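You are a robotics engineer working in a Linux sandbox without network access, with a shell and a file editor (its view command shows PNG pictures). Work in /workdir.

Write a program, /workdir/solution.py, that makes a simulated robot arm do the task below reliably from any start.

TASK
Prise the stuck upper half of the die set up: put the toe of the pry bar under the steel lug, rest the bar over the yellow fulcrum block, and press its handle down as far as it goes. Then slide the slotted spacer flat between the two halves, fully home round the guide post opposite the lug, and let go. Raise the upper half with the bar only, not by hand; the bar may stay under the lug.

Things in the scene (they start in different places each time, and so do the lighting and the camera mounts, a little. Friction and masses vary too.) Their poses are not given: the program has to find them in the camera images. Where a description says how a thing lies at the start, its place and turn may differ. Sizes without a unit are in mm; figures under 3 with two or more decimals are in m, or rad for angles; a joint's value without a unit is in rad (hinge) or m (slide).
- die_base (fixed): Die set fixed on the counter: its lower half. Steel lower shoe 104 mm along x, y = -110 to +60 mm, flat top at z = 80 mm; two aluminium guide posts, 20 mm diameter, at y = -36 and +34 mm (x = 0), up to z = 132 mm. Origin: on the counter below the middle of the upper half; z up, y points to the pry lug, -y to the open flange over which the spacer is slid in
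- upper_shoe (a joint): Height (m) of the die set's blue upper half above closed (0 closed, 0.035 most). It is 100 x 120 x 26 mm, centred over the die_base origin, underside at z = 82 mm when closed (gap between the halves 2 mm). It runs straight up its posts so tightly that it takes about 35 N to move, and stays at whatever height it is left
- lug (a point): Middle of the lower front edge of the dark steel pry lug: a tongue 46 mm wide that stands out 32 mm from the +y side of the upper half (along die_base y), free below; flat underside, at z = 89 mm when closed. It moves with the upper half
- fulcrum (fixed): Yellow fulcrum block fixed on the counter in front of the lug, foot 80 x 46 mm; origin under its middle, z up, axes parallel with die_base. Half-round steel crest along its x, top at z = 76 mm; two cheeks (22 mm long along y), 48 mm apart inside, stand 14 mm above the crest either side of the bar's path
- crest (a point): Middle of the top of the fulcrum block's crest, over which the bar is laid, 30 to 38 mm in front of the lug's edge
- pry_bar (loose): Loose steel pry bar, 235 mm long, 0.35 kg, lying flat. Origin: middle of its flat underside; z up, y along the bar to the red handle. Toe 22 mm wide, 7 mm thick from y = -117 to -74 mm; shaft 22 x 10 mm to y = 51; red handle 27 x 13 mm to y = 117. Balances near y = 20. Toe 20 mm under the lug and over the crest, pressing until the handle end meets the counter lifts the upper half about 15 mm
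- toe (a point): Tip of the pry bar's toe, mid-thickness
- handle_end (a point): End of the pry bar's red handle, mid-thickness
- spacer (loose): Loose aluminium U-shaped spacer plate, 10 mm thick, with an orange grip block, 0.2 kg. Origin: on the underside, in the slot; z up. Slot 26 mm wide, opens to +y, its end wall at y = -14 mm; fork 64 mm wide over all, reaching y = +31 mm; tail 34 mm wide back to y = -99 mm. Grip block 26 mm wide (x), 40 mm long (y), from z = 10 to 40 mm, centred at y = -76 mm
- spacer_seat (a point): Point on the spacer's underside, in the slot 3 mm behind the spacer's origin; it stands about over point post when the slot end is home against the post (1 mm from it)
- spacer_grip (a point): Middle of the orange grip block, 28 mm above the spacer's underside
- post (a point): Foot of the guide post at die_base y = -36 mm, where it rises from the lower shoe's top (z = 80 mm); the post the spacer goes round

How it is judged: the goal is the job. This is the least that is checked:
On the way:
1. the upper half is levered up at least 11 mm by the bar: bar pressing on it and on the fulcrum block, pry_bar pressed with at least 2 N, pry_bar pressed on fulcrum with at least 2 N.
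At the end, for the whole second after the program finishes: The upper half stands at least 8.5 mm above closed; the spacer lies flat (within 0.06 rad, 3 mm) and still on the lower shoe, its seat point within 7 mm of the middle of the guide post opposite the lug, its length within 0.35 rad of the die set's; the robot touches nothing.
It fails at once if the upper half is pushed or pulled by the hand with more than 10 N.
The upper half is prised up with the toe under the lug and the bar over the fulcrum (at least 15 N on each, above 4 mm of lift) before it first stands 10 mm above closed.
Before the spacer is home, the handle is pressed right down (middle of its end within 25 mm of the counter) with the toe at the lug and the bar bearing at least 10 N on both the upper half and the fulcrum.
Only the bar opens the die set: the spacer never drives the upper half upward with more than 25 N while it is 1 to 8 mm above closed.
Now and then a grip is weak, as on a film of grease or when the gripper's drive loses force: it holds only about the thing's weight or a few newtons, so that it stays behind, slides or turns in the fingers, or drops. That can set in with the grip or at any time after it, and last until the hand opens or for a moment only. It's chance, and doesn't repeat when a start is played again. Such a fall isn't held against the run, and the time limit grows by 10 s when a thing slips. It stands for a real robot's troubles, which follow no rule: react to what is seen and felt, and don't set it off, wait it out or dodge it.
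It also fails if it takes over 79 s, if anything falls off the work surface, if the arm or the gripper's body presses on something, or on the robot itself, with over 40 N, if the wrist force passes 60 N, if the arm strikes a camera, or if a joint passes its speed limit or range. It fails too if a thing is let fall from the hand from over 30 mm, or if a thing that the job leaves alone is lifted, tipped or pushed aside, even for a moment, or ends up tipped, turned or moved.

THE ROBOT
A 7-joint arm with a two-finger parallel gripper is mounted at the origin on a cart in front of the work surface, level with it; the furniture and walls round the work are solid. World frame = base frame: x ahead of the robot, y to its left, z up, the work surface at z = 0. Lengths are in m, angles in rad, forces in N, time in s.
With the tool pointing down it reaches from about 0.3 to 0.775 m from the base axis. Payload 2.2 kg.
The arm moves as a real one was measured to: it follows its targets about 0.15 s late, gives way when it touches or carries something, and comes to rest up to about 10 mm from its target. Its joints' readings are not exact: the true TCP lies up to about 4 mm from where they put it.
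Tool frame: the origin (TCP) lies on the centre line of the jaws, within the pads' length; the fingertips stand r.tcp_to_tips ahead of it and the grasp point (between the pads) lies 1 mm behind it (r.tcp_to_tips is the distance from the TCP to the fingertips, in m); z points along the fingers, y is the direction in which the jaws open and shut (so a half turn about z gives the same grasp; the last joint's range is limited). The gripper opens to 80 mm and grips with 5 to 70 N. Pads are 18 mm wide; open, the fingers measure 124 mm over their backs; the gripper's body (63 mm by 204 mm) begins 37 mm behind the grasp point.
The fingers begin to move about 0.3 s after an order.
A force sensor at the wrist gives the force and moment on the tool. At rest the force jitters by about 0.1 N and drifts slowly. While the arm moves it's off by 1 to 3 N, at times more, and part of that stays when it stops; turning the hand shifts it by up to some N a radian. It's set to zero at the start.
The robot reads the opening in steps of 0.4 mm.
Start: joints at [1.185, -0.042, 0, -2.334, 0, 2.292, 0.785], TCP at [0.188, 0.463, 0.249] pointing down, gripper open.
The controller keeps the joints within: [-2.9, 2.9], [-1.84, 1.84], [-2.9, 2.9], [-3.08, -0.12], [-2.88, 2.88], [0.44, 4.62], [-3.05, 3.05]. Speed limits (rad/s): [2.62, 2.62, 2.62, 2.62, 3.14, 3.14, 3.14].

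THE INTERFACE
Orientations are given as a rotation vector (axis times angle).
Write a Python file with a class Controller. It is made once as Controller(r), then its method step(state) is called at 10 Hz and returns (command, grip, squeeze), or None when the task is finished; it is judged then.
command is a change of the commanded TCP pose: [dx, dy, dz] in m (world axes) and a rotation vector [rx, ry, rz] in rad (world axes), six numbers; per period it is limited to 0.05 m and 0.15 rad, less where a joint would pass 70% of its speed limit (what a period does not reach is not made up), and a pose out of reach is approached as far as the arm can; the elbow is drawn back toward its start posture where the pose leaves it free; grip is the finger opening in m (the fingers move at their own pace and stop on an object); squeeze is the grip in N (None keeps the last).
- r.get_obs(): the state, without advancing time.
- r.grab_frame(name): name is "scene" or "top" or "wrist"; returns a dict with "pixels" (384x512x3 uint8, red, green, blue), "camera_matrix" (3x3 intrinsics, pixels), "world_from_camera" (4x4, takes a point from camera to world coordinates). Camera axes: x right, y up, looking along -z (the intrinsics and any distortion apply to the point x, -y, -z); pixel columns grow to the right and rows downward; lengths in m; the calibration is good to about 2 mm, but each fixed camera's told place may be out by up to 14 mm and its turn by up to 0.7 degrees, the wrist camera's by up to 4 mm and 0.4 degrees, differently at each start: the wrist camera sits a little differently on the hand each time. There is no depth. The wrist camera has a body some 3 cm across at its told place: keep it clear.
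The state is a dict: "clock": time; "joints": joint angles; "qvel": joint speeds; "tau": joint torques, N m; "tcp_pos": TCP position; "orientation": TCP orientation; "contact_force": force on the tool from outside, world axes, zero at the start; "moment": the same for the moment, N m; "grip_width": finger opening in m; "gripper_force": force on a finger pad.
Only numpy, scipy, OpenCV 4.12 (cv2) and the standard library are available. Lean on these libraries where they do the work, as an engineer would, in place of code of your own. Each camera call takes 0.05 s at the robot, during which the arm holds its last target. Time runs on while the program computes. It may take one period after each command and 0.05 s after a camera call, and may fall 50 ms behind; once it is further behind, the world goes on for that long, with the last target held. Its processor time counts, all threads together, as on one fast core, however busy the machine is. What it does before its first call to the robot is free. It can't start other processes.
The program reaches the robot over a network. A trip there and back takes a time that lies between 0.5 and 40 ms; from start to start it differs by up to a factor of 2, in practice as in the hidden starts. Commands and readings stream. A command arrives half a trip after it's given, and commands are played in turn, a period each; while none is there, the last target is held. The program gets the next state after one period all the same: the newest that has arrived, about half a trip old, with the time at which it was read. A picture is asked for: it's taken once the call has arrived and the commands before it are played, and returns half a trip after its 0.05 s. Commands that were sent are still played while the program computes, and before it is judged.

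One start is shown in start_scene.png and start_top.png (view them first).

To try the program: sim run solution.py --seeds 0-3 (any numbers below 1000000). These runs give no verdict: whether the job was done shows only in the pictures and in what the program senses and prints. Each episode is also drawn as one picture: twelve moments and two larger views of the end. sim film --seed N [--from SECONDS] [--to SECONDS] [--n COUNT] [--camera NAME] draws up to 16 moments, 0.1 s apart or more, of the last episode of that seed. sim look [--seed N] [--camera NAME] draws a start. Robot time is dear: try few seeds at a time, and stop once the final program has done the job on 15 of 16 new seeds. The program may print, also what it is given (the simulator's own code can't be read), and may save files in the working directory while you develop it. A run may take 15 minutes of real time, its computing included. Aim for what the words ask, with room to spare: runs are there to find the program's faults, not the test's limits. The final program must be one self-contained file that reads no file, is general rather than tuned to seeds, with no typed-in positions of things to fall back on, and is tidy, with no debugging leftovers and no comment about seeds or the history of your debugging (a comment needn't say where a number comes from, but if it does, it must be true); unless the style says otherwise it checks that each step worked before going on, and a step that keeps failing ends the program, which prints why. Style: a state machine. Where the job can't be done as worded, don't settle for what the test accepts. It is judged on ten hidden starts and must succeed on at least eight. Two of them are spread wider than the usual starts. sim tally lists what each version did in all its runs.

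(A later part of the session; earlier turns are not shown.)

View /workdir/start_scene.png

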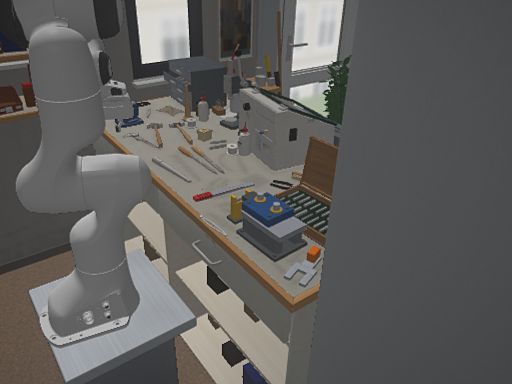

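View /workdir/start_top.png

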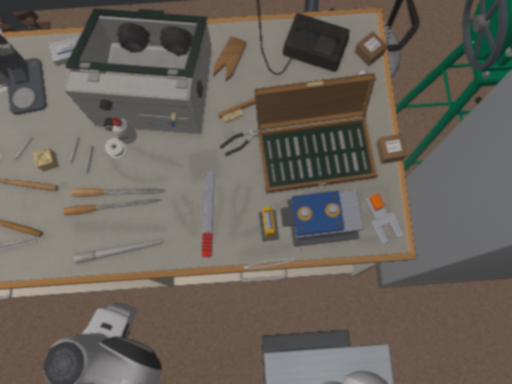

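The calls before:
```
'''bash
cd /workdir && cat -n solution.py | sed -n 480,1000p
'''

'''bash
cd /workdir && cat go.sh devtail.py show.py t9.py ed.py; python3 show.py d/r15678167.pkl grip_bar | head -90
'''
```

```text
   480	            if (np.abs((self.actual - before) * levers).max() < 0.8 * MM
   481	                    and np.abs((self.actual - self.reference) * levers).max() < tolerance):
   482	                return
   483	
   484	    def set_fingers(self, opening, squeeze=None):
   485	        """Order an opening and wait until the fingers have stopped."""
   486	        self.held_width = None
   487	        self.opening, self.squeeze = opening, squeeze or self.squeeze
   488	        for period in range(20):
   489	            before = self.width
   490	            yield
   491	            if period >= 5 and abs(self.width - before) < 0.5 * MM:
   492	                return
   493	
   494	    def look(self, blockers=()):
   495	        """A wrist picture, and the tool pose at which it was taken."""
   496	        frame = self.robot.grab_frame("wrist")
   497	        tool = frame["world_from_camera"] @ inv(self.camera_mount)
   498	        return View(frame, [(tool, fingers(self.width)), *blockers]), tool
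   499	
   500	
   501	# --------------------------------------------------------------------- grasps and lever
   502	
   503	def fill(boxes, spacing=8 * MM):
   504	    """Points throughout the boxes."""
   505	    grids = [np.meshgrid(*[np.linspace(lo, hi, int((hi - lo) / spacing) + 2) for lo, hi in zip(b.lo, b.hi)])
   506	             for b in boxes]
   507	    return np.vstack([np.stack(grid, axis=-1).reshape(-1, 3) for grid in grids])
   508	
   509	
   510	# Gripper body, camera and wrist, then with the half-open fingers, in the tool frame.
   511	BODY = np.vstack([fill([box((-32, 32), (-102, 102), (-105, -38)), box((30, 85), (-8, 25), (-100, -70))]),
   512	                  fill([box((-45, 45), (-45, 45), (-220, -105))], 0.03)])
   513	HAND = np.vstack([BODY, fill(fingers(0.05))])
   514	BAR_POINTS = fill(BAR, 0.012)
   515	# On the counter: under and just round the bar, and where the fingers come down beside it.
   516	BAR_FOOTPRINT = fill([box((-17, 17), (-121, 121), (0, 0))], 4 * MM)
   517	FINGER_SPOTS = fill([box((-40, 40), (-12, 12), (0, 0))], 3 * MM)
   518	BAR_HALO = [box((-19, 19), (-123, 123), (0, 16))]
   519	
   520	
   521	def grasp(y, z, yaw, lean):
   522	    """Tool pose in a part's frame: camera side towards yaw, leaning back from that side."""
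   523	    return pose((0, y, z), yaw, about_y=-lean) @ POINT_DOWN
   524	
   525	
   526	def room_within_reach(tool):
   527	    """How far the hand stays inside the arm's working circle; outside, nothing is known to be free."""
   528	    return WORKING_CIRCLE - np.hypot(*apply(tool, BODY)[:, :2].T).max()
   529	
   530	
   531	def overhead(point, yaw):
   532	    return pose(point, yaw) @ POINT_DOWN
   533	
   534	
   535	BAR_BALANCE, BAR_HALF = 0.020, 0.117
   536	CREST_TOP, CREST_RADIUS = 0.076, 0.008
   537	LUG_EDGE, LUG_UNDERSIDE = 0.092, 0.089
   538	TOE_THICKNESS, HANDLE_THICKNESS = 0.007, 0.013
   539	TOE_DEPTH = 0.021
   540	PRESS_POINT = 0.085
   541	LEAST_LIFT = 0.0115
   542	FLANGE_TOP = 0.080
   543	CLOSED_GAP, SPACER_THICKNESS = 0.002, 0.010
   544	FORK_MEETS_POST = 0.043  # travel that is left when the fork's tips reach the post
   545	POST = np.array([0.0, -0.036, FLANGE_TOP])
   546	SEAT = np.array([0.0, -0.003, 0.0])
   547	SPACER_GRIP = np.array([0.0, -0.076, 0.032])
   548	SPACER_HOME = shift(0, -0.032, FLANGE_TOP)
   549	SPACER_CLEAR = shift(0, -0.108, FLANGE_TOP + 0.014)
   550	
   551	
   552	def bar_on_crest(overhang, angle):
   553	    """Bar pose in the fulcrum's frame, rolled handle-down by angle from level.
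   554	
   555	    overhang is the length of bar beyond the crest when level.
   556	    """
   557	    return (pose((0, 0, CREST_TOP - CREST_RADIUS), about_x=-angle)
   558	            @ shift(0, BAR_HALF - overhang - CREST_RADIUS * angle, CREST_RADIUS))
   559	
   560	
   561	class Part:
   562	    """How a loose part is looked for, and what is known about it."""
   563	
   564	    def __init__(self, name, model, freedom, stances, turns, convincing):
   565	        self.name, self.model, self.freedom = name, model, freedom
   566	        self.stances = stances        # the ways in which it can come to rest
   567	        self.turns = turns            # the yaws to try for each
   568	        self.convincing = convincing  # support at which no other pose need be tried
   569	        self.pose = None              # where it was last seen or left
   570	        self.grasp = None             # the planned tool pose in its frame
   571	        self.in_hand = None           # its pose in the tool frame
   572	        self.free_spot = None         # the tool pose that took it from the counter
   573	
   574	
   575	# On the counter, on the fulcrum, leaning on the fulcrum, on either side.
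   576	BAR_STANCES = (np.eye(4), bar_on_crest(0.057, 0.11), bar_on_crest(0.045, 0.4),
   577	               pose((0, 0, 0.013), about_y=np.pi / 2), pose((0, 0, 0.013), about_y=-np.pi / 2))
   578	# On the counter, on the flange, leaning on the flange with its tail on the counter.
   579	SPACER_STANCES = (np.eye(4), shift(z=FLANGE_TOP), pose(about_x=0.8) @ shift(y=0.099))
   580	
   581	
   582	# ----------------------------------------------------------------------- state machine
   583	
   584	class Controller:
   585	    MAX_TRIES = 4
   586	
   587	    def __init__(self, robot):
   588	        self.robot = robot
   589	        self.arm = Arm(robot)
   590	        self.park = self.arm.tool
   591	        self.bar = Part("bar", BAR, NO_ROLL, BAR_STANCES, END_FOR_END, convincing=0.93)
   592	        self.spacer = Part("spacer", SPACER, ANY_POSE, SPACER_STANCES, ALL_ROUND, convincing=0.75)
   593	        self.part = self.bar
   594	        self.die = self.fulcrum = None
   595	        self.die_seen_from = {}
   596	        self.lift = 0.0
   597	        self.bar_goal = None
   598	        self.pressed_down = False
   599	        self.failures = Counter()
   600	        self.enter("survey")
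   601	
   602	    def enter(self, name):
   603	        self.state_name = name
   604	        self.action = getattr(self, name)()
   605	
   606	    def step(self, state):
   607	        self.arm.state = state
   608	        while True:
   609	            try:
   610	                if self.arm.held_width and self.arm.width < self.arm.held_width - 6 * MM:
   611	                    self.note_drop(self.part)
   612	                next(self.action)
   613	                return self.arm.command()
   614	            except StopIteration as finished:
   615	                if finished.value is None:
   616	                    print("Done: the die set is open and the spacer is home.")
   617	                    return None
   618	                self.enter(finished.value)
   619	            except Setback as setback:
   620	                self.failures[self.state_name] += 1
   621	                print(f"{state['clock']:.1f} s, {self.state_name}: {setback}")
   622	                if self.failures[self.state_name] >= self.MAX_TRIES:
   623	                    print(f"Giving up: {self.state_name} failed {self.MAX_TRIES} times.")
   624	                    return None
   625	                self.arm.corrected[:] = 1
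   626	                self.arm.stop()
   627	                self.enter(setback.resume or ("put_back" if self.arm.held_width else "let_go"))
   628	
   629	    # ---- shared steps
   630	
   631	    def fixtures(self):
   632	        """The die set and the fulcrum, as (pose, boxes) pairs."""
   633	        return [(self.die, LOWER_HALF), (self.die @ shift(z=self.lift), UPPER_HALF), (self.fulcrum, FULCRUM)]
   634	
   635	    def clearance(self, where, points=HAND):
   636	        return min(distance_to(boxes, apply(inv(at) @ where, points)).min() for at, boxes in self.fixtures())
   637	
   638	    def in_die(self, where, point):
   639	        return apply(inv(self.die) @ where, point)
   640	
   641	    def height_of(self, where):
   642	        """Height above the counter."""
   643	        return where[2, 3] - self.die[2, 3]
   644	
   645	    def view_from(self, point, yaw, blockers=()):
   646	        """Take a wrist picture with the TCP at point, or as near as leaves room to turn."""
   647	        inward = min(1.0, (WORKING_CIRCLE - 0.13) / np.hypot(*point[:2]))
   648	        point = point * (inward, inward, 1)
   649	        yield from self.arm.rise_to(min(point[2], 0.16))
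   650	        yield from self.arm.move(overhead(point, yaw))
   651	        yield from self.arm.settle()
   652	        return self.arm.look(blockers)[0]
   653	
   654	    def see_upper_half(self, view, guess):
   655	        """Pose of the upper half in a wrist picture."""
   656	        fit = view.fit(UPPER_HALF, guess, SAME_TILT, (20, 12, 7, 4, 3))
   657	        if fit.support < 0.85:
   658	            rough = view.find(UPPER_HALF, SAME_TILT, QUARTER_TURNS, [shift(z=guess[2, 3])]).pose
   659	            if rough is not None:
   660	                half_turn = np.pi * (rough[:3, 1] @ guess[:3, 1] < 0)
   661	                fit = max(fit, view.fit(UPPER_HALF, rough @ pose(yaw=half_turn), SAME_TILT), key=BY_SUPPORT)
   662	        if fit.support < 0.7:
   663	            raise Setback("cannot make out the upper half", self.state_name)
   664	        return fit.pose
   665	
   666	    def see(self, part, view):
   667	        """Update a loose part's pose from a wrist picture; False if it is not in it."""
   668	        def plausible(at):
   669	            lowest = min(apply(at, [b.lo, b.hi])[:, 2].min() for b in part.model) - self.die[2, 3]
   670	            return view.shows(part.model[0], at) and -0.02 < lowest < 0.11
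   671	
   672	        fit = view.fit(part.model, part.pose, part.freedom)
   673	        if not plausible(fit.pose):
   674	            fit = NO_FIT
   675	        if fit.support < part.convincing:
   676	            fit = max(fit, view.find(part.model, part.freedom, part.turns, part.stances, plausible), key=BY_SUPPORT)
   677	        if fit.support < GOOD_SUPPORT:
   678	            return False
   679	        part.pose = fit.pose
   680	        # Height and tilt are hard to see, so take them from what the part rests on.
   681	        key = shift(*(part.model[0].lo + part.model[0].hi)[:2] / 2)
   682	        anchor = (fit.pose @ key)[:3, 3]
   683	        for surface in self.die[2, 3] + np.array([0.0, FLANGE_TOP][:1 if part is self.bar else 2]):
   684	            if tilt_of(fit.pose) < 0.15 and abs(anchor[2] - surface) < 0.015:
   685	                level = pose((*anchor[:2], surface), yaw_of(fit.pose)) @ inv(key)
   686	                part.pose = view.fit(part.model, level, LYING_FLAT, (7, 4, 3)).pose
   687	                return True
   688	        if part is self.bar and tilt_of(fit.pose) < 0.7:
   689	            self.rest_on_crest(anchor, key)
   690	        return True
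   691	
   692	    def rest_on_crest(self, anchor, key):
   693	        """If the bar passes between the cheeks, pitch it about its handle down onto the crest."""
   694	        handle = apply(inv(self.fulcrum), anchor)
   695	        yaw = yaw_of(inv(self.fulcrum) @ self.bar.pose)
   696	        if abs(yaw) < 0.5 and 0 < handle[1] < 0.195 and abs(handle[0] + handle[1] * np.tan(yaw)) < 0.018:
   697	            angle = np.arctan2(CREST_TOP - handle[2], handle[1] / np.cos(yaw))
   698	            self.bar.pose = self.fulcrum @ pose(handle, yaw, about_x=-angle) @ inv(key)
   699	
   700	    def locate(self, part, point, yaw):
   701	        """Find the part from close above point, else from higher, else with the top camera."""
   702	        for extra in (0.0, 0.13):
   703	            view = yield from self.view_from(point + extra * UP, yaw, self.fixtures())
   704	            if self.see(part, view):
   705	                return view
   706	        yield from self.arm.move(self.park)
   707	        yield from self.arm.settle()
   708	        fit = View(self.robot.grab_frame("top")).find(part.model, LYING_FLAT, part.turns)
   709	        if fit.support > 0.7:
   710	            part.pose = fit.pose
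   711	        raise Setback(f"the {part.name} is not where it was expected", self.state_name)
   712	
   713	    def close_on(self, part, width):
   714	        """Grip the part and measure how it sits in the hand."""
   715	        arm = self.arm
   716	        yield from arm.set_fingers(0.0, 65.0)
   717	        if abs(arm.width - width) > 4 * MM:
   718	            raise Setback(f"the fingers closed to {arm.width / MM:.0f} mm on the {part.name}", "let_go")
   719	        view, tool = arm.look(self.fixtures())
   720	        guess = tool @ inv(part.grasp)
   721	        guess[:3, :3] = pose(yaw=yaw_of(guess) - yaw_of(part.pose))[:3, :3] @ part.pose[:3, :3]
   722	        fit = view.fit(part.model, guess, SAME_TILT, (24, 14, 8, 4, 3))
   723	        if fit.support < 0.45:
   724	            raise Setback(f"the {part.name} does not sit in the hand as planned", "let_go")
   725	        part.in_hand = inv(tool) @ fit.pose
   726	        arm.held_width = arm.width
   727	        if part.free_spot is None or self.height_of(part.pose) < 0.01:
   728	            part.free_spot = tool
   729	
   730	    def check_hold(self, part):
   731	        """See that the part has not moved in the hand since it was gripped."""
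   732	        view, tool = self.arm.look(self.fixtures())
   733	        expected = tool @ part.in_hand
   734	        fit = view.fit(part.model, expected, part.freedom, (10, 6, 3))
   735	        points = view.match(part.model, expected, 3).points
   736	        moved = view.project(apply(fit.pose, points)) - view.project(apply(expected, points))
   737	        if fit.support < 0.45 or np.linalg.norm(moved, axis=1).mean() > 7:
   738	            raise Setback(f"the {part.name} has slipped in the hand", "put_back")
   739	
   740	    def note_drop(self, part):
   741	        """The fingers have closed on nothing: expect the part on the counter below them."""
   742	        self.arm.held_width = None
   743	        last = self.arm.tool @ part.in_hand
   744	        part.pose = pose((*last[:2, 3], self.die[2, 3]), yaw_of(last))
   745	        raise Setback(f"the {part.name} slipped out of the fingers", "let_go")
   746	
   747	    def draw_out(self, part):
   748	        """If the held part reaches under the upper half or its lug, pull it straight out."""
   749	        held = self.arm.tool @ part.in_hand
   750	        if part is self.bar:
   751	            tip = self.in_die(held, (0, -BAR_HALF, 0))
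   752	            pull = max(0.0, LUG_EDGE + 0.01 - tip[1])
   753	        else:
   754	            tip = self.in_die(held, (0, 0, 0))
   755	            pull = min(0.0, SPACER_CLEAR[1, 3] - tip[1])
   756	        if pull and abs(tip[0]) < 0.05 and 0.05 < tip[2] < 0.115:
   757	            yield from self.arm.move(shift(*self.die[:3, 1] * pull + MM * UP) @ tool_pose(self.arm.reference), 0.06)
   758	
   759	    def holding(self, part, where):
   760	        """The tool pose that puts the held part there."""
   761	        return where @ inv(part.in_hand)
   762	
   763	    # ---- finding the work
   764	
   765	    def survey(self):
   766	        """Place everything roughly with the top camera."""
   767	        yield
   768	        view = View(self.robot.grab_frame("top"))
   769	        found = {"die set": view.find(UPPER_HALF, LYING_FLAT, QUARTER_TURNS),
   770	                 "bar": view.find(BAR, LYING_FLAT, self.bar.turns),
   771	                 "spacer": view.find(SPACER, LYING_FLAT, self.spacer.turns)}
   772	        for name, fit in found.items():
   773	            if fit.pose is None:
   774	                raise Setback(f"the top camera does not show the {name}", "survey")
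   775	        die, self.bar.pose, self.spacer.pose = (fit.pose for fit in found.values())
   776	        crest = shift(y=LUG_EDGE + 0.034)
   777	        around = apply(crest, fill([box((-40, 40), (-18, 18), (76, 76))], 3 * MM))
   778	        die = max((die @ pose(yaw=turn) for turn in QUARTER_TURNS),
   779	                  key=lambda turned: view.tint_at("yellow", apply(turned, around)))
   780	        self.die = view.fit(UPPER_HALF, die, LYING_FLAT, (6, 4, 3)).pose
   781	        self.fulcrum = self.die @ crest
   782	        return "measure_die"
   783	
   784	    def measure_die(self):
   785	        """Measure the die set and the fulcrum with the hand turned as it will work."""
   786	        view = yield from self.view_from(apply(self.die, (-0.008, 0.045, 0.27)), yaw_of(self.die) + np.pi / 2)
   787	        die = self.see_upper_half(view, self.die)
   788	        view.blockers.append((die, UPPER_HALF))
   789	        fit = view.fit(FULCRUM, die @ inv(self.die) @ self.fulcrum, SIDEWAYS)
   790	        if fit.support < GOOD_SUPPORT:
   791	            raise Setback("cannot make out the fulcrum", "measure_die")
   792	        top_camera_error = shift(*(die[:3, 3] - self.die[:3, 3]))
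   793	        for part in (self.bar, self.spacer):
   794	            part.pose = top_camera_error @ part.pose
   795	        self.die, self.fulcrum = die, fit.pose
   796	        self.die_seen_from["along"] = die
   797	        return "find_bar"
   798	
   799	    # ---- the bar
   800	
   801	    def find_bar(self):
   802	        bar = self.bar
   803	        ahead = 1 if abs(wrist_turn(bar.pose @ self.bar_grasp())) < WRIST_RANGE else -1
   804	        point = apply(bar.pose, (0, 0.04 * ahead, 0)) + 0.185 * UP
   805	        view = yield from self.locate(bar, point, yaw_of(bar.pose) + ahead * np.pi / 2)
   806	        if abs(bar.pose[2, 0]) > 0.7:
   807	            raise Setback("the bar lies on its side", "tip_bar")
   808	        if self.bar_is_seated():
   809	            return "press"
   810	        for offset, lean in ((0, 0), (-0.015, 0), (0.015, 0), (-0.015, 0.2), (0.015, -0.15)):
   811	            bar.grasp = self.bar_grasp(BAR_BALANCE + offset, lean)
   812	            if (self.room_for(bar.pose @ bar.grasp) > 0.012
   813	                    and (self.bar_goal is not None or self.fingers_fit(view, BAR_BALANCE + offset))):
   814	                return "grip_bar"
   815	        shifted_before = self.bar_goal is not None
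   816	        self.plan_shift(view)
   817	        if shifted_before:
   818	            raise Setback("the hand still cannot get at the bar's balance point", "shift_bar")
   819	        return "shift_bar"
   820	
   821	    def bar_grasp(self, y=BAR_BALANCE, lean=0.0, ahead=1):
   822	        """Fingertips level with the bar's underside; the camera faces the handle if ahead is 1."""
   823	        return grasp(y, self.robot.tcp_to_tips, ahead * np.pi / 2, lean)
   824	
   825	    def room_for(self, tool, spare_turn=0.0):
   826	        """Free space round the hand in this pose; none if the wrist cannot turn so far."""
   827	        if abs(wrist_turn(tool)) > WRIST_RANGE - spare_turn:
   828	            return -np.inf
   829	        return min(self.clearance(tool), room_within_reach(tool))
   830	
   831	    def fingers_fit(self, view, y):
   832	        """Whether the counter is bare either side of the bar at y."""
   833	        where = self.bar.pose
   834	        return self.height_of(where) > 0.01 or view.is_bare(apply(where @ shift(y=y), FINGER_SPOTS), [(where, BAR_HALO)])
   835	
   836	    def plan_shift(self, view):
   837	        """Choose the least move that frees the bar's balance point, and a grasp to make it with."""
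   838	        bar = self.bar
   839	        toe = shift(y=-BAR_HALF)
   840	
   841	        def moved(distance, heading, turn, share=1.0):
   842	            slide = shift(*pose(yaw=yaw_of(self.die) + heading)[:3, 1] * distance * share)
   843	            return slide @ bar.pose @ toe @ pose(yaw=turn * share) @ inv(toe)
   844	
   845	        moves = [(0, 0, turn) for turn in (0.15, -0.15, 0.3, -0.3)]
   846	        moves += product(np.arange(0.02, 0.125, 0.015), np.arange(8) * np.pi / 4, (0, 0.2, -0.2))
   847	        self.bar_goal = None
   848	        for move in sorted(moves, key=lambda m: m[0] + 0.2 * abs(m[2])):
   849	            goal = moved(*move)
   850	            if self.room_for(goal @ self.bar_grasp(), 0.06) < 0.019 or self.clearance(goal, BAR_POINTS) < 0.01:
   851	                continue
   852	            swept = np.vstack([apply(moved(*move, share), BAR_FOOTPRINT) for share in (0.33, 0.67, 1.0)])
   853	            bare = view.is_bare(swept, [(bar.pose, BAR_HALO)])
   854	            if bare or self.bar_goal is None:
   855	                self.bar_goal = goal
   856	            if bare:
   857	                break
   858	        if self.bar_goal is None:
   859	            raise Setback("there is nowhere to shift the bar to", "find_bar")
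   860	
   861	        def merit(option):
   862	            y, lean, _ = option
   863	            tools = [where @ self.bar_grasp(*option) for where in (bar.pose, self.bar_goal)]
   864	            if np.ptp([wrist_turn(tool) for tool in tools]) > np.pi:
   865	                return -np.inf
   866	            swing = abs(reachable(tools[0])[3] - self.arm.reference[3])
   867	            return (min(0.02, *map(self.room_for, tools)) + 0.012 * self.fingers_fit(view, y)
   868	                    - 0.03 * abs(y - BAR_BALANCE) - 0.008 * abs(lean) - 0.002 * swing)
   869	
   870	        places = (-0.085, -0.06, -0.03, BAR_BALANCE, 0.07, 0.085, 0.103)
   871	        bar.grasp = self.bar_grasp(*max(product(places, (0, -0.35, 0.35), (1, -1)), key=merit))
   872	
   873	    def reach_for_bar(self):
   874	        """Lower the half-open fingers round the bar until their tips are at its underside."""
   875	        arm = self.arm
   876	        target = self.bar.pose @ self.bar.grasp
   877	        arm.opening = 0.05 if self.bar.grasp[1, 3] > 0.04 else 0.046
   878	        yield from arm.move(shift(z=max(0.11 - target[2, 3], 0.04)) @ target)
   879	        yield from arm.move(shift(z=0.017) @ target, 0.2)
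   880	        yield from arm.settle(2 * MM, 5)
   881	        on_counter = self.height_of(target) < 0.025
   882	        if (yield from arm.feel(shift(z=-0.014 if on_counter else -0.002) @ target, 0.03, 5.0)):
   883	            if arm.reference[2] > target[2, 3] + 0.012:
   884	                raise Setback("the fingers landed on something", "let_go")
   885	            arm.reference[2] += 1.5 * MM
   886	
   887	    def shift_bar(self):
   888	        """Slide the bar along the counter; find_bar then checks where it has got to."""
   889	        arm, bar = self.arm, self.bar
   890	        yield from self.reach_for_bar()
   891	        yield from arm.set_fingers(0.0, 65.0)
   892	        yield from arm.move(shift(z=1.5 * MM) @ self.bar_goal @ inv(bar.pose) @ tool_pose(arm.reference), 0.1)
   893	        yield from arm.settle()
   894	        yield from arm.set_fingers(0.046)
   895	        bar.pose = self.bar_goal
   896	        return "find_bar"
   897	
   898	    def grip_bar(self):
   899	        yield from self.reach_for_bar()
   900	        yield from self.close_on(self.bar, 0.022)
   901	        return "carry_bar"
   902	
   903	    def overhang(self, toe_y):
   904	        """Length of level bar beyond the crest when its toe is at toe_y in the die's frame."""
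   905	        return self.in_die(self.fulcrum, (0, 0, 0))[1] - toe_y
   906	
   907	    def carry_bar(self):
   908	        """Lift the bar and bring it in line above the fulcrum."""
   909	        arm, bar = self.arm, self.bar
   910	        yield from self.draw_out(bar)
   911	        for height in (0.105, 0.15):
   912	            goal = self.holding(bar, self.fulcrum @ shift(0, BAR_HALF + 0.005, height))
   913	            start = np.r_[arm.reference[:2], goal[2, 3], arm.reference[3:]]
   914	            way = np.linspace(start, reachable(goal), 30)
   915	            if min(self.clearance(tool_pose(c) @ bar.in_hand, BAR_POINTS) for c in way) > 0.012:
   916	                break
   917	        yield from arm.rise_to(goal[2, 3])
   918	        self.check_hold(bar)
   919	        yield from arm.move(goal, 0.2)
   920	        yield from arm.settle()
   921	        self.check_hold(bar)
   922	        return "seat_bar"
   923	
   924	    def seat_bar(self):
   925	        """Slide the toe, dipped, under the lug; tip it up against the lug and let go."""
   926	        arm, bar = self.arm, self.bar
   927	        outside, inside = self.overhang(LUG_EDGE + 0.01), self.overhang(LUG_EDGE - TOE_DEPTH)
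   928	        resting = min(0.35, (LUG_UNDERSIDE + self.lift - CREST_TOP - TOE_THICKNESS) / inside)
   929	
   930	        def tool_for(overhang, angle, gap):
   931	            return self.holding(bar, self.fulcrum @ shift(z=gap) @ bar_on_crest(overhang, angle))
   932	
   933	        yield from arm.move(tool_for(outside, -0.1, 9 * MM), 0.08)
   934	        yield from arm.settle(1.5 * MM, 5)
   935	        if not (yield from arm.feel(tool_for(outside, -0.1, -0.016), 0.02, 6.0, 0.25)):
   936	            raise Setback("the bar did not meet the crest", "put_back")
   937	        gap = arm.actual[2] - tool_for(outside, -0.1, 0)[2, 3]
   938	        if (yield from arm.feel(tool_for(inside, -0.1, gap + 2 * MM), 0.04, 9.0)):
   939	            # A bar that has fallen upside down has a step behind the toe to lift over the crest.
   940	            gap += 3 * MM
   941	            yield from arm.move(tool_for(outside + 4 * MM, -0.13, gap + 3 * MM), 0.04)
   942	            yield from arm.settle(1.5 * MM, 5)
   943	            if (yield from arm.feel(tool_for(inside, -0.13, gap + 3 * MM), 0.03, 9.0)):
   944	                raise Setback("the toe met something on its way under the lug", "put_back")
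   945	        yield from arm.feel(tool_for(inside, resting, gap), 0.05, 7.0)
   946	        yield from arm.settle(2 * MM, 3)
   947	        bar.pose = arm.tool @ bar.in_hand
   948	        yield from arm.set_fingers(0.06)
   949	        return "check_seat"
   950	
   951	    def bar_is_seated(self):
   952	        """Whether the bar lies over the crest, in line, with its toe well under the lug."""
   953	        toe = self.in_die(self.bar.pose, (0, -BAR_HALF, 0))
   954	        end = self.in_die(self.bar.pose, (0, BAR_HALF, 0))
   955	        reach = np.linalg.norm(toe[1:] - self.in_die(self.fulcrum, (0, 0, CREST_TOP))[1:])
   956	        return (abs(toe[0]) < 0.011 and abs(end[0]) < 0.035 and toe[2] > 0.07 and end[2] > 0.02
   957	                and toe[1] < LUG_EDGE and reach > self.overhang(LUG_EDGE - 0.016))
   958	
   959	    def check_seat(self):
   960	        """See that the bar has stayed where it was laid."""
   961	        arm, bar = self.arm, self.bar
   962	        yield from arm.rise_to(arm.reference[2] + 0.02)
   963	        yield from arm.move(overhead(apply(bar.pose, (0, 0.065, 0)) + 0.075 * UP, yaw_of(bar.pose) + np.pi / 2))
   964	        yield from arm.settle()
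   965	        if not (self.see(bar, arm.look(self.fixtures())[0]) and self.bar_is_seated()):
   966	            raise Setback("the bar is not lying with its toe under the lug", "find_bar")
   967	        return "press"
   968	
   969	    def press(self):
   970	        """Push the handle down with the closed fingertips until it meets the counter."""
   971	        arm, bar = self.arm, self.bar
   972	        local = inv(self.fulcrum) @ bar.pose
   973	        toe = apply(local, (0, -BAR_HALF, 0))
   974	        angle = np.arcsin(-local[2, 1])
   975	        overhang = np.hypot(toe[1], toe[2] - CREST_TOP) - CREST_RADIUS * angle
   976	        lane = self.fulcrum @ pose((apply(local, (0, overhang - BAR_HALF, 0))[0], 0, 0), yaw_of(local))
   977	        bottom = np.arcsin(CREST_TOP / (2 * BAR_HALF - overhang - CREST_RADIUS * 0.4))
   978	
   979	        # The hand leans so that the fingertips' edge nearest the fulcrum does the pushing.
   980	        hand = overhead((0, 0, 0), yaw_of(lane) + np.pi / 2) @ pose(about_y=-0.1)
   981	        edge = apply(hand, (-0.009, 0, self.robot.tcp_to_tips))
   982	        arc = np.array([apply(lane @ bar_on_crest(overhang, a), (0, PRESS_POINT, HANDLE_THICKNESS)) - edge
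   983	                        for a in np.linspace(bottom, min(angle, bottom - 0.05), 20)])
   984	
   985	        arm.opening, arm.squeeze = 0.0, 40.0
   986	        yield from arm.move(shift(*arc[-1] + 0.03 * UP) @ hand, 0.15)
   987	        for _ in range(10):
   988	            if arm.width > 0.012:
   989	                yield
   990	        yield from arm.move(shift(*arc[-1] + 0.01 * UP) @ hand, 0.1)
   991	        yield from arm.settle(2 * MM, 4)
   992	        zero, loads = arm.force[2], []
   993	        arm.corrected[2] = 0
   994	        while True:
   995	            height, load = arm.actual[2] - arc[0, 2], arm.force[2] - zero
   996	            limit = min(np.median(loads) + 10, 40) if loads and height < 0.007 else 40
   997	            if load > limit or height < -0.012 or arm.reference[2] < arc[0, 2] - 0.06:
   998	                break
   999	            if 0.012 < height < 0.025:
  1000	                loads.append(load)
```

```text
cat solution.py devtail.py $EXTRA > dev.py; sim run dev.py --seeds $1

# ======== dev logging
import pickle as _pk, os as _os, time as _tm
np.set_printoptions(precision=1,suppress=True,linewidth=200)
_LOG={'fits':[],'steps':[],'frames':[]}
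_vi=View.__init__
def _vinit(s,frame,blockers=()):
    _vi(s,frame,blockers); s.idx=len(_LOG['frames']); _LOG['frames'].append(dict(frame,state=_C.state_name,clock=_C.arm.state['clock'],blockers=[(p,[tuple(b) for b in bs]) for p,bs in blockers]))
View.__init__=_vinit
_vf=View.fit
def _vfit(s,model,guess,freedom,reaches=(12,7,4,3)):
    f=_vf(s,model,guess,freedom,reaches); _LOG['fits'].append((s.idx,model[0].colour,guess,f.pose,f.support)); return f
View.fit=_vfit
def _d(T): return '%s %s'%(T[:3,3]*1e3,Rotation.from_matrix(T[:3,:3]).as_euler('ZYX')*1e3)
_Base=Controller
class Controller(_Base):
    def __init__(s,r):
        global _C; _C=s; s.trace=[]; super().__init__(r)
    def enter(s,n):
        p=getattr(s,'state_name',''); x=''
        try:
            if p=='measure_die': x='die '+_d(s.die)+' ful %s'%(s.in_die(s.fulcrum,(0,0,0))*1e3)
            if p in('find_bar','check_seat'): x='toe %s end %s'%(s.in_die(s.bar.pose,(0,-.117,0))*1e3,s.in_die(s.bar.pose,(0,.117,0))*1e3)
            if p in('grip_bar','carry_bar','grip_spacer','carry_spacer'): x='plan->seen '+_d(s.part.grasp@s.part.in_hand)+' w %.1f'%(s.arm.width*1e3)
            if p=='check_lift': x='lift %.1f across-along %s'%(s.lift*1e3,_d(inv(s.die)@s.die_seen_from['across']))
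            if p in('find_spacer','slide_spacer'): x='sp '+_d(inv(s.die)@s.spacer.pose)+' grasp '+_d(s.spacer.grasp@POINT_DOWN)+' clr %.0f'%(1e3*s.clearance(s.spacer.pose@s.spacer.grasp))
        except Exception as e: x=repr(e)
        if p: print('%.1f %s %s'%(s.arm.state['clock'],p,x))
        super().enter(n)
    def step(s,st):
        try: out=super().step(st)
        except Exception:
            import traceback; print(traceback.format_exc()); out=None
        _LOG['steps'].append((s.state_name,st,s.arm.reference.copy(),s.arm.trim.copy(),s.arm.actual))
        if out is None or len(_LOG['steps'])%100==0:
            if out is None and s.spacer.pose is not None and s.die is not None: print('%.1f END seat %.1f'%(st['clock'],s.seat_error()*1e3),_d(inv(s.die)@s.spacer.pose))
            if not hasattr(s,'fn'): s.fn='/workdir/d/r%d.pkl'%(int(_tm.time()*1000)%100000000); print(s.fn)
            _pk.dump(_LOG,open(s.fn,'wb'))
        return out
    def slide_spacer(s):
        g=super().slide_spacer(); rec=[]
        try:
            while True:
                next(g); rec.append(np.r_[s.in_die(s.arm.tool@s.spacer.in_hand,(0,0,0))*1e3,s.arm.force@s.die[:3,:3],s.arm.width*1e3]); yield
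        except StopIteration as e: return e.value
        finally:
            r=np.array(rec); m=(r[:,1]>-77)&(r[:,1]<-65)
            if m.any(): print('   at post: x %.1f..%.1f z %.1f..%.1f'%(r[m,0].min(),r[m,0].max(),r[m,2].min(),r[m,2].max()),'Fmax',np.abs(r[:,3:6]-r[0,3:6]).max(0),'F end',r[-1,3:6]-r[0,3:6])
    def plan_shift(s,view):
        super().plan_shift(view); print('   shift',_d(inv(s.bar.pose)@s.bar_goal),'grasp',_d(s.bar.grasp@POINT_DOWN),'room %.0f'%(1e3*s.room_for(s.bar.pose@s.bar.grasp)),'com',apply(s.bar.pose,(0,.02,0))*1e3)
import sys,pickle
from solution import *
np.set_printoptions(precision=1,suppress=True,linewidth=200)
M={'blue':UPPER_HALF,'yellow':FULCRUM,'red':BAR,'orange':SPACER}
L=pickle.load(open(sys.argv[1],'rb'))
if len(sys.argv)>2 and not sys.argv[2][0].isdigit():
    for n,st,ref,trim,act in L['steps']:
        if n in sys.argv[2:]: print('%.2f %-12s'%(st['clock'],n),act[:3]*1e3,'err',(act-ref)*1e3,'trim',trim[:3]*1e3,'F',st['contact_force'],'M',st['moment']*100,'w %.1f g %.0f'%(st['grip_width']*1e3,st['gripper_force']))
    sys.exit()
sel=[int(a) for a in sys.argv[2:]] or range(len(L['frames'])); z=2 if len(sel)<=4 else 1
ims=[]
for i in sel:
    f=L['frames'][i]; v=View(f,[(p,[Box(*b) for b in bs]) for p,bs in f['blockers']]); im=cv2.resize(f['pixels'][:,:,::-1],None,fx=z,fy=z); t='%d %s %.0f'%(i,f['state'],f['clock'])
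    for c in M:
        fs=[x for x in L['fits'] if x[0]==i and x[1]==c]
        if not fs: continue
        b=max(fs,key=lambda x:x[4]); t+=' %.2f'%b[4]+('*' if len(fs)>3 else '')
        m=v.match(M[c],b[3],3)
        if m is None: continue
        for p,o,ok in zip(v.project(apply(b[3],m[0])),m[3],m[4]): cv2.circle(im,tuple(np.round((p+.5)*z-.5).astype(int)),z if z>1 else 1,(0,255,0) if ok and abs(o)<1.5 else (255,0,255),-1)
    cv2.putText(im,t,(4,16),0,.55,(255,255,255),2); ims.append(im)
n=2 if z==2 else 4
while len(ims)%n: ims.append(ims[0]*0)
cv2.imwrite('m.png',np.vstack([np.hstack(ims[i:i+n]) for i in range(0,len(ims),n)]))
import pickle,glob,sys,numpy as np,itertools,os
for fn in sorted(sys.argv[1:],key=os.path.getmtime):
    S=pickle.load(open(fn,'rb'))['steps']; o=[]
    for n,g in itertools.groupby(S,key=lambda s:s[0]):
        g=list(g); F=np.array([s[1]['contact_force'] for s in g]); k=3 if n in('check_lift',) else 0
        if n=='check_lift': F=F[8:]
        if n!='survey' and len(F): o.append('%s:%.1fs/%.0f'%(n.replace('_bar','B').replace('_spacer','S').replace('check','ck').replace('measure_',''),g[-1][1]['clock']-g[0][1]['clock']+.1,np.linalg.norm(F,axis=1).max()))
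    print(fn[-10:-4],' '.join(o))
s=open('solution.py').read()
def R(a,b):
    global s
    assert s.count(a)==1,(s.count(a),a); s=s.replace(a,b)
def B(a,b,new):
    global s
    i=s.index(a); j=s.index(b,i) if b else len(s); s=s[:i]+new+s[j:]
def W(): open('solution.py','w').write(s)
7.30 grip_bar     [552.8 338.  178.1] err [-0.2 -0.1 -0.7 -4.8 -3.5 -3.8] trim [ 2.   2.5 -0.6] F [ 0.7  1.9 -0.4] M [ 5.4 -5.6  1. ] w 80.1 g 0
7.48 grip_bar     [553.  338.8 178.5] err [-0.1 -0.8  7.6 -5.   0.7 -3.2] trim [2.  2.2 0.1] F [0.3 1.6 0.3] M [ 5.3 -6.1  1.4] w 80.1 g 0
7.58 grip_bar     [553.5 338.6 178.7] err [ 0.2 -4.3 23.5 -6.3  2.1 -2.8] trim [1.9 1.9 0.6] F [0.4 1.7 0.2] M [ 4.2 -7.3  1.3] w 80.1 g 0
7.68 grip_bar     [553.2 338.7 178.1] err [-0.2 -8.3 42.6 -6.9  3.7 -3.9] trim [1.8 1.7 0.9] F [0.7 1.6 0.4] M [ 3.5 -9.5  1.4] w 80.1 g 0
7.78 grip_bar     [551.3 339.4 172.8] err [ -2.2 -10.9  53.   -5.3   4.5 -12.3] trim [1.8 1.7 0.9] F [0.2 1.  0.2] M [  3.4 -12.5   0.4] w 76.7 g 0
7.88 grip_bar     [548.2 341.2 158.7] err [ -5.4 -10.7  46.7  -0.9   3.5 -25.3] trim [1.8 1.7 0.9] F [-0.1  2.6  1.5] M [ 3.  -7.5  1. ] w 67.7 g 0
7.98 grip_bar     [546.2 344.2 137.8] err [ -7.4  -8.1  27.8   3.    1.7 -30.2] trim [1.8 1.7 0.9] F [ 1.6  2.2 -0.1] M [ 6.9 -9.3  1. ] w 57.8 g 0
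8.08 grip_bar     [545.5 347.  118.5] err [ -8.1  -5.3  10.    4.1   0.1 -31.7] trim [3.9 2.4 2.2] F [ 1.2  2.7 -2. ] M [ 8.8 -7.9  1.1] w 48.4 g 0
8.18 grip_bar     [547.  349.2 108.8] err [ -6.7  -3.1   6.2   3.9  -0.1 -29.9] trim [5.8 3.1 3.5] F [-0.3  2.5 -1.2] M [ 8.9 -9.9  1.2] w 46.1 g 0
8.28 grip_bar     [550.7 350.9 109.3] err [ -2.9  -1.4  18.6   1.8   1.7 -20.7] trim [6.6 3.4 3.8] F [0.6 1.9 0.1] M [ 5.7 -5.3  1.7] w 46.1 g 0
8.38 grip_bar     [555.6 352.4 113.3] err [ 2.   0.1 39.  -1.4  4.3 -6.8] trim [6.  3.4 2.6] F [0.3 2.  0.6] M [  7.1 -15.4   1.1] w 46.1 g 0
8.48 grip_bar     [556.7 352.6 111.2] err [ 3.1  0.3 54.7 -3.4  6.  -2.5] trim [6.  3.4 2.6] F [0.9 1.6 2.7] M [  2.9 -10.1   0.7] w 46.1 g 0
8.58 grip_bar     [554.7 352.3  98. ] err [ 1.1  0.  57.9 -3.6  5.7 -6. ] trim [6.  3.4 2.6] F [0.1 1.4 1. ] M [  5.4 -11.2   0.4] w 46.1 g 0
8.68 grip_bar     [551.4 351.6  76.3] err [ -2.2  -0.7  48.1  -2.8   3.6 -12.3] trim [6.  3.4 2.6] F [ 0.1  0.1 -0.6] M [ 5.7 -5.6  1. ] w 46.1 g 0
8.78 grip_bar     [549.7 350.4  55.4] err [ -3.9  -1.9  33.1  -2.7   1.9 -14. ] trim [6.  3.4 2.6] F [-0.2  2.6 -0.3] M [ 4.1 -5.7  1.7] w 46.1 g 0
8.88 grip_bar     [549.9 349.8  39.6] err [ -3.8  -2.5  18.8  -3.4   1.5 -12.7] trim [6.  3.4 2.6] F [ 0.7  2.9 -0.7] M [ 4.1 -6.8  1.2] w 46.1 g 0
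8.98 grip_bar     [550.9 350.2  29.5] err [ -2.8  -2.2   8.7  -4.    2.2 -10.8] trim [6.8 4.  2.9] F [-0.3  1.5 -0.7] M [ 4.1 -8.6  1.2] w 46.1 g 0
9.08 grip_bar     [552. 351.  25.] err [-1.6 -1.3  4.2 -4.2  3.5 -9.2] trim [7.3 4.4 2.5] F [-0.3  1.7 -0.1] M [ 4.7 -8.9  1.2] w 46.1 g 0
9.18 grip_bar     [553.6 352.3  25.1] err [-0.1  0.   4.3 -4.1  5.  -5.3] trim [7.3 4.4 1.3] F [-0.6  1.6 -0.6] M [ 3.6 -6.7  0.7] w 46.1 g 0
9.28 grip_bar     [555.2 353.8  26.7] err [ 1.6  1.5  6.  -2.5  5.2 -0.1] trim [ 6.8  3.9 -0.3] F [0.7 1.8 0.1] M [ 5.8 -9.2  0.5] w 46.1 g 0
9.38 grip_bar     [555.2 354.   26.3] err [ 1.5  1.7  5.6 -1.2  3.7  0.3] trim [ 6.4  3.5 -1.9] F [-0.   1.8  0.2] M [ 4.7 -6.6  1.2] w 46.1 g 0
9.48 grip_bar     [554.5 353.3  23.8] err [ 0.9  1.   4.4 -0.5  1.5 -1.8] trim [ 6.2  3.2 -2.7] F [-0.   2.1 -0.3] M [ 4.8 -7.5  1.8] w 46.1 g 0
9.58 grip_bar     [553.9 352.4  20.4] err [ 0.2  0.1  3.8 -0.3 -0.4 -3.8] trim [ 6.1  3.1 -2.6] F [-0.2  2.1 -0.3] M [ 3.5 -6.1  1.3] w 46.1 g 0
9.68 grip_bar     [553.8 352.   18.1] err [ 0.1 -0.3  4.4 -0.4 -1.1 -3.4] trim [ 6.1  3.2 -1.9] F [-0.3  1.8 -0.2] M [ 3.3 -6.3  1.3] w 46.1 g 0
9.78 grip_bar     [554.  352.   17.4] err [ 0.4 -0.3  6.5 -0.6 -0.5 -1.5] trim [ 6.   3.3 -1.2] F [ 0.4  2.3 -0.1] M [ 4.1 -6.2  2.1] w 46.1 g 0
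9.88 grip_bar     [554.1 352.5  17.2] err [ 0.5  0.2  9.2 -0.6  0.4  0.2] trim [ 5.8  3.3 -1.3] F [ 0.3  2.1 -0. ] M [ 4.8 -6.6  1.1] w 46.1 g 0
9.98 grip_bar     [553.9 352.7  16.6] err [ 0.3  0.4 11.3 -0.4  1.   0.4] trim [ 5.7  3.2 -1.9] F [0.3 1.2 0.5] M [ 4.6 -6.7  1.3] w 46.1 g 0
10.08 grip_bar     [553.3 352.5  14.3] err [-0.3  0.2 11.8 -0.2  0.8 -0.6] trim [ 5.8  3.1 -2.7] F [0.5 2.3 0.2] M [ 5.2 -7.2  1.4] w 46.1 g 0
10.18 grip_bar     [552.6 351.9  10.2] err [ 0.   0.  -1.5  0.   0.   0. ] trim [ 5.8  3.1 -2.7] F [-15.8  -5.5  38.3] M [-94.1 209.1  -2.1] w 46.1 g 22
10.28 grip_bar     [552.8 352.   10.3] err [ 0.2  0.1 -1.4  0.1 -0.4  1. ] trim [ 5.8  3.1 -2.7] F [-3.3  0.1  9. ] M [-23.9  43.9   0.7] w 46.1 g 4
10.38 grip_bar     [553.  352.1  10.5] err [ 0.4  0.2 -1.3 -0.1 -0.5  1.3] trim [ 5.7  3.  -2.8] F [-4.1 -0.8  6.4] M [-41.1  69.6   0.6] w 46.1 g 3
10.48 grip_bar     [553.1 352.2  10.6] err [ 0.5  0.3 -1.2 -0.2 -0.4  1.6] trim [ 5.5  2.9 -2.5] F [-0.6  1.6  1. ] M [-3.4  7.4  0.9] w 46.1 g 1
10.58 grip_bar     [553.2 352.2  10.6] err [ 0.5  0.3 -1.1 -0.2 -0.1  1.7] trim [ 5.4  2.8 -2.2] F [0.3 1.9 0.3] M [ 5.6 -9.8  1.3] w 42.7 g 0
10.68 grip_bar     [553.2 352.1  10.6] err [ 0.6  0.2 -1.1 -0.2  0.2  1.7] trim [ 5.2  2.8 -1.9] F [0.4 1.9 0.3] M [ 4.9 -7.8  0.9] w 33.6 g 0
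10.78 grip_bar     [553.2 352.   10.6] err [ 0.6  0.2 -1.2 -0.1  0.4  1.6] trim [ 5.1  2.7 -1.6] F [-2.4  0.   2.5] M [-29.6  47.6   3.3] w 23.8 g 2
10.88 grip_bar     [553.2 352.1  10.6] err [ 0.6  0.2 -1.2  0.2  0.3  1.6] trim [ 4.9  2.7 -1.3] F [ 0.3  1.8 -0.1] M [  3.7 -10.    1.8] w 21.5 g 65
```

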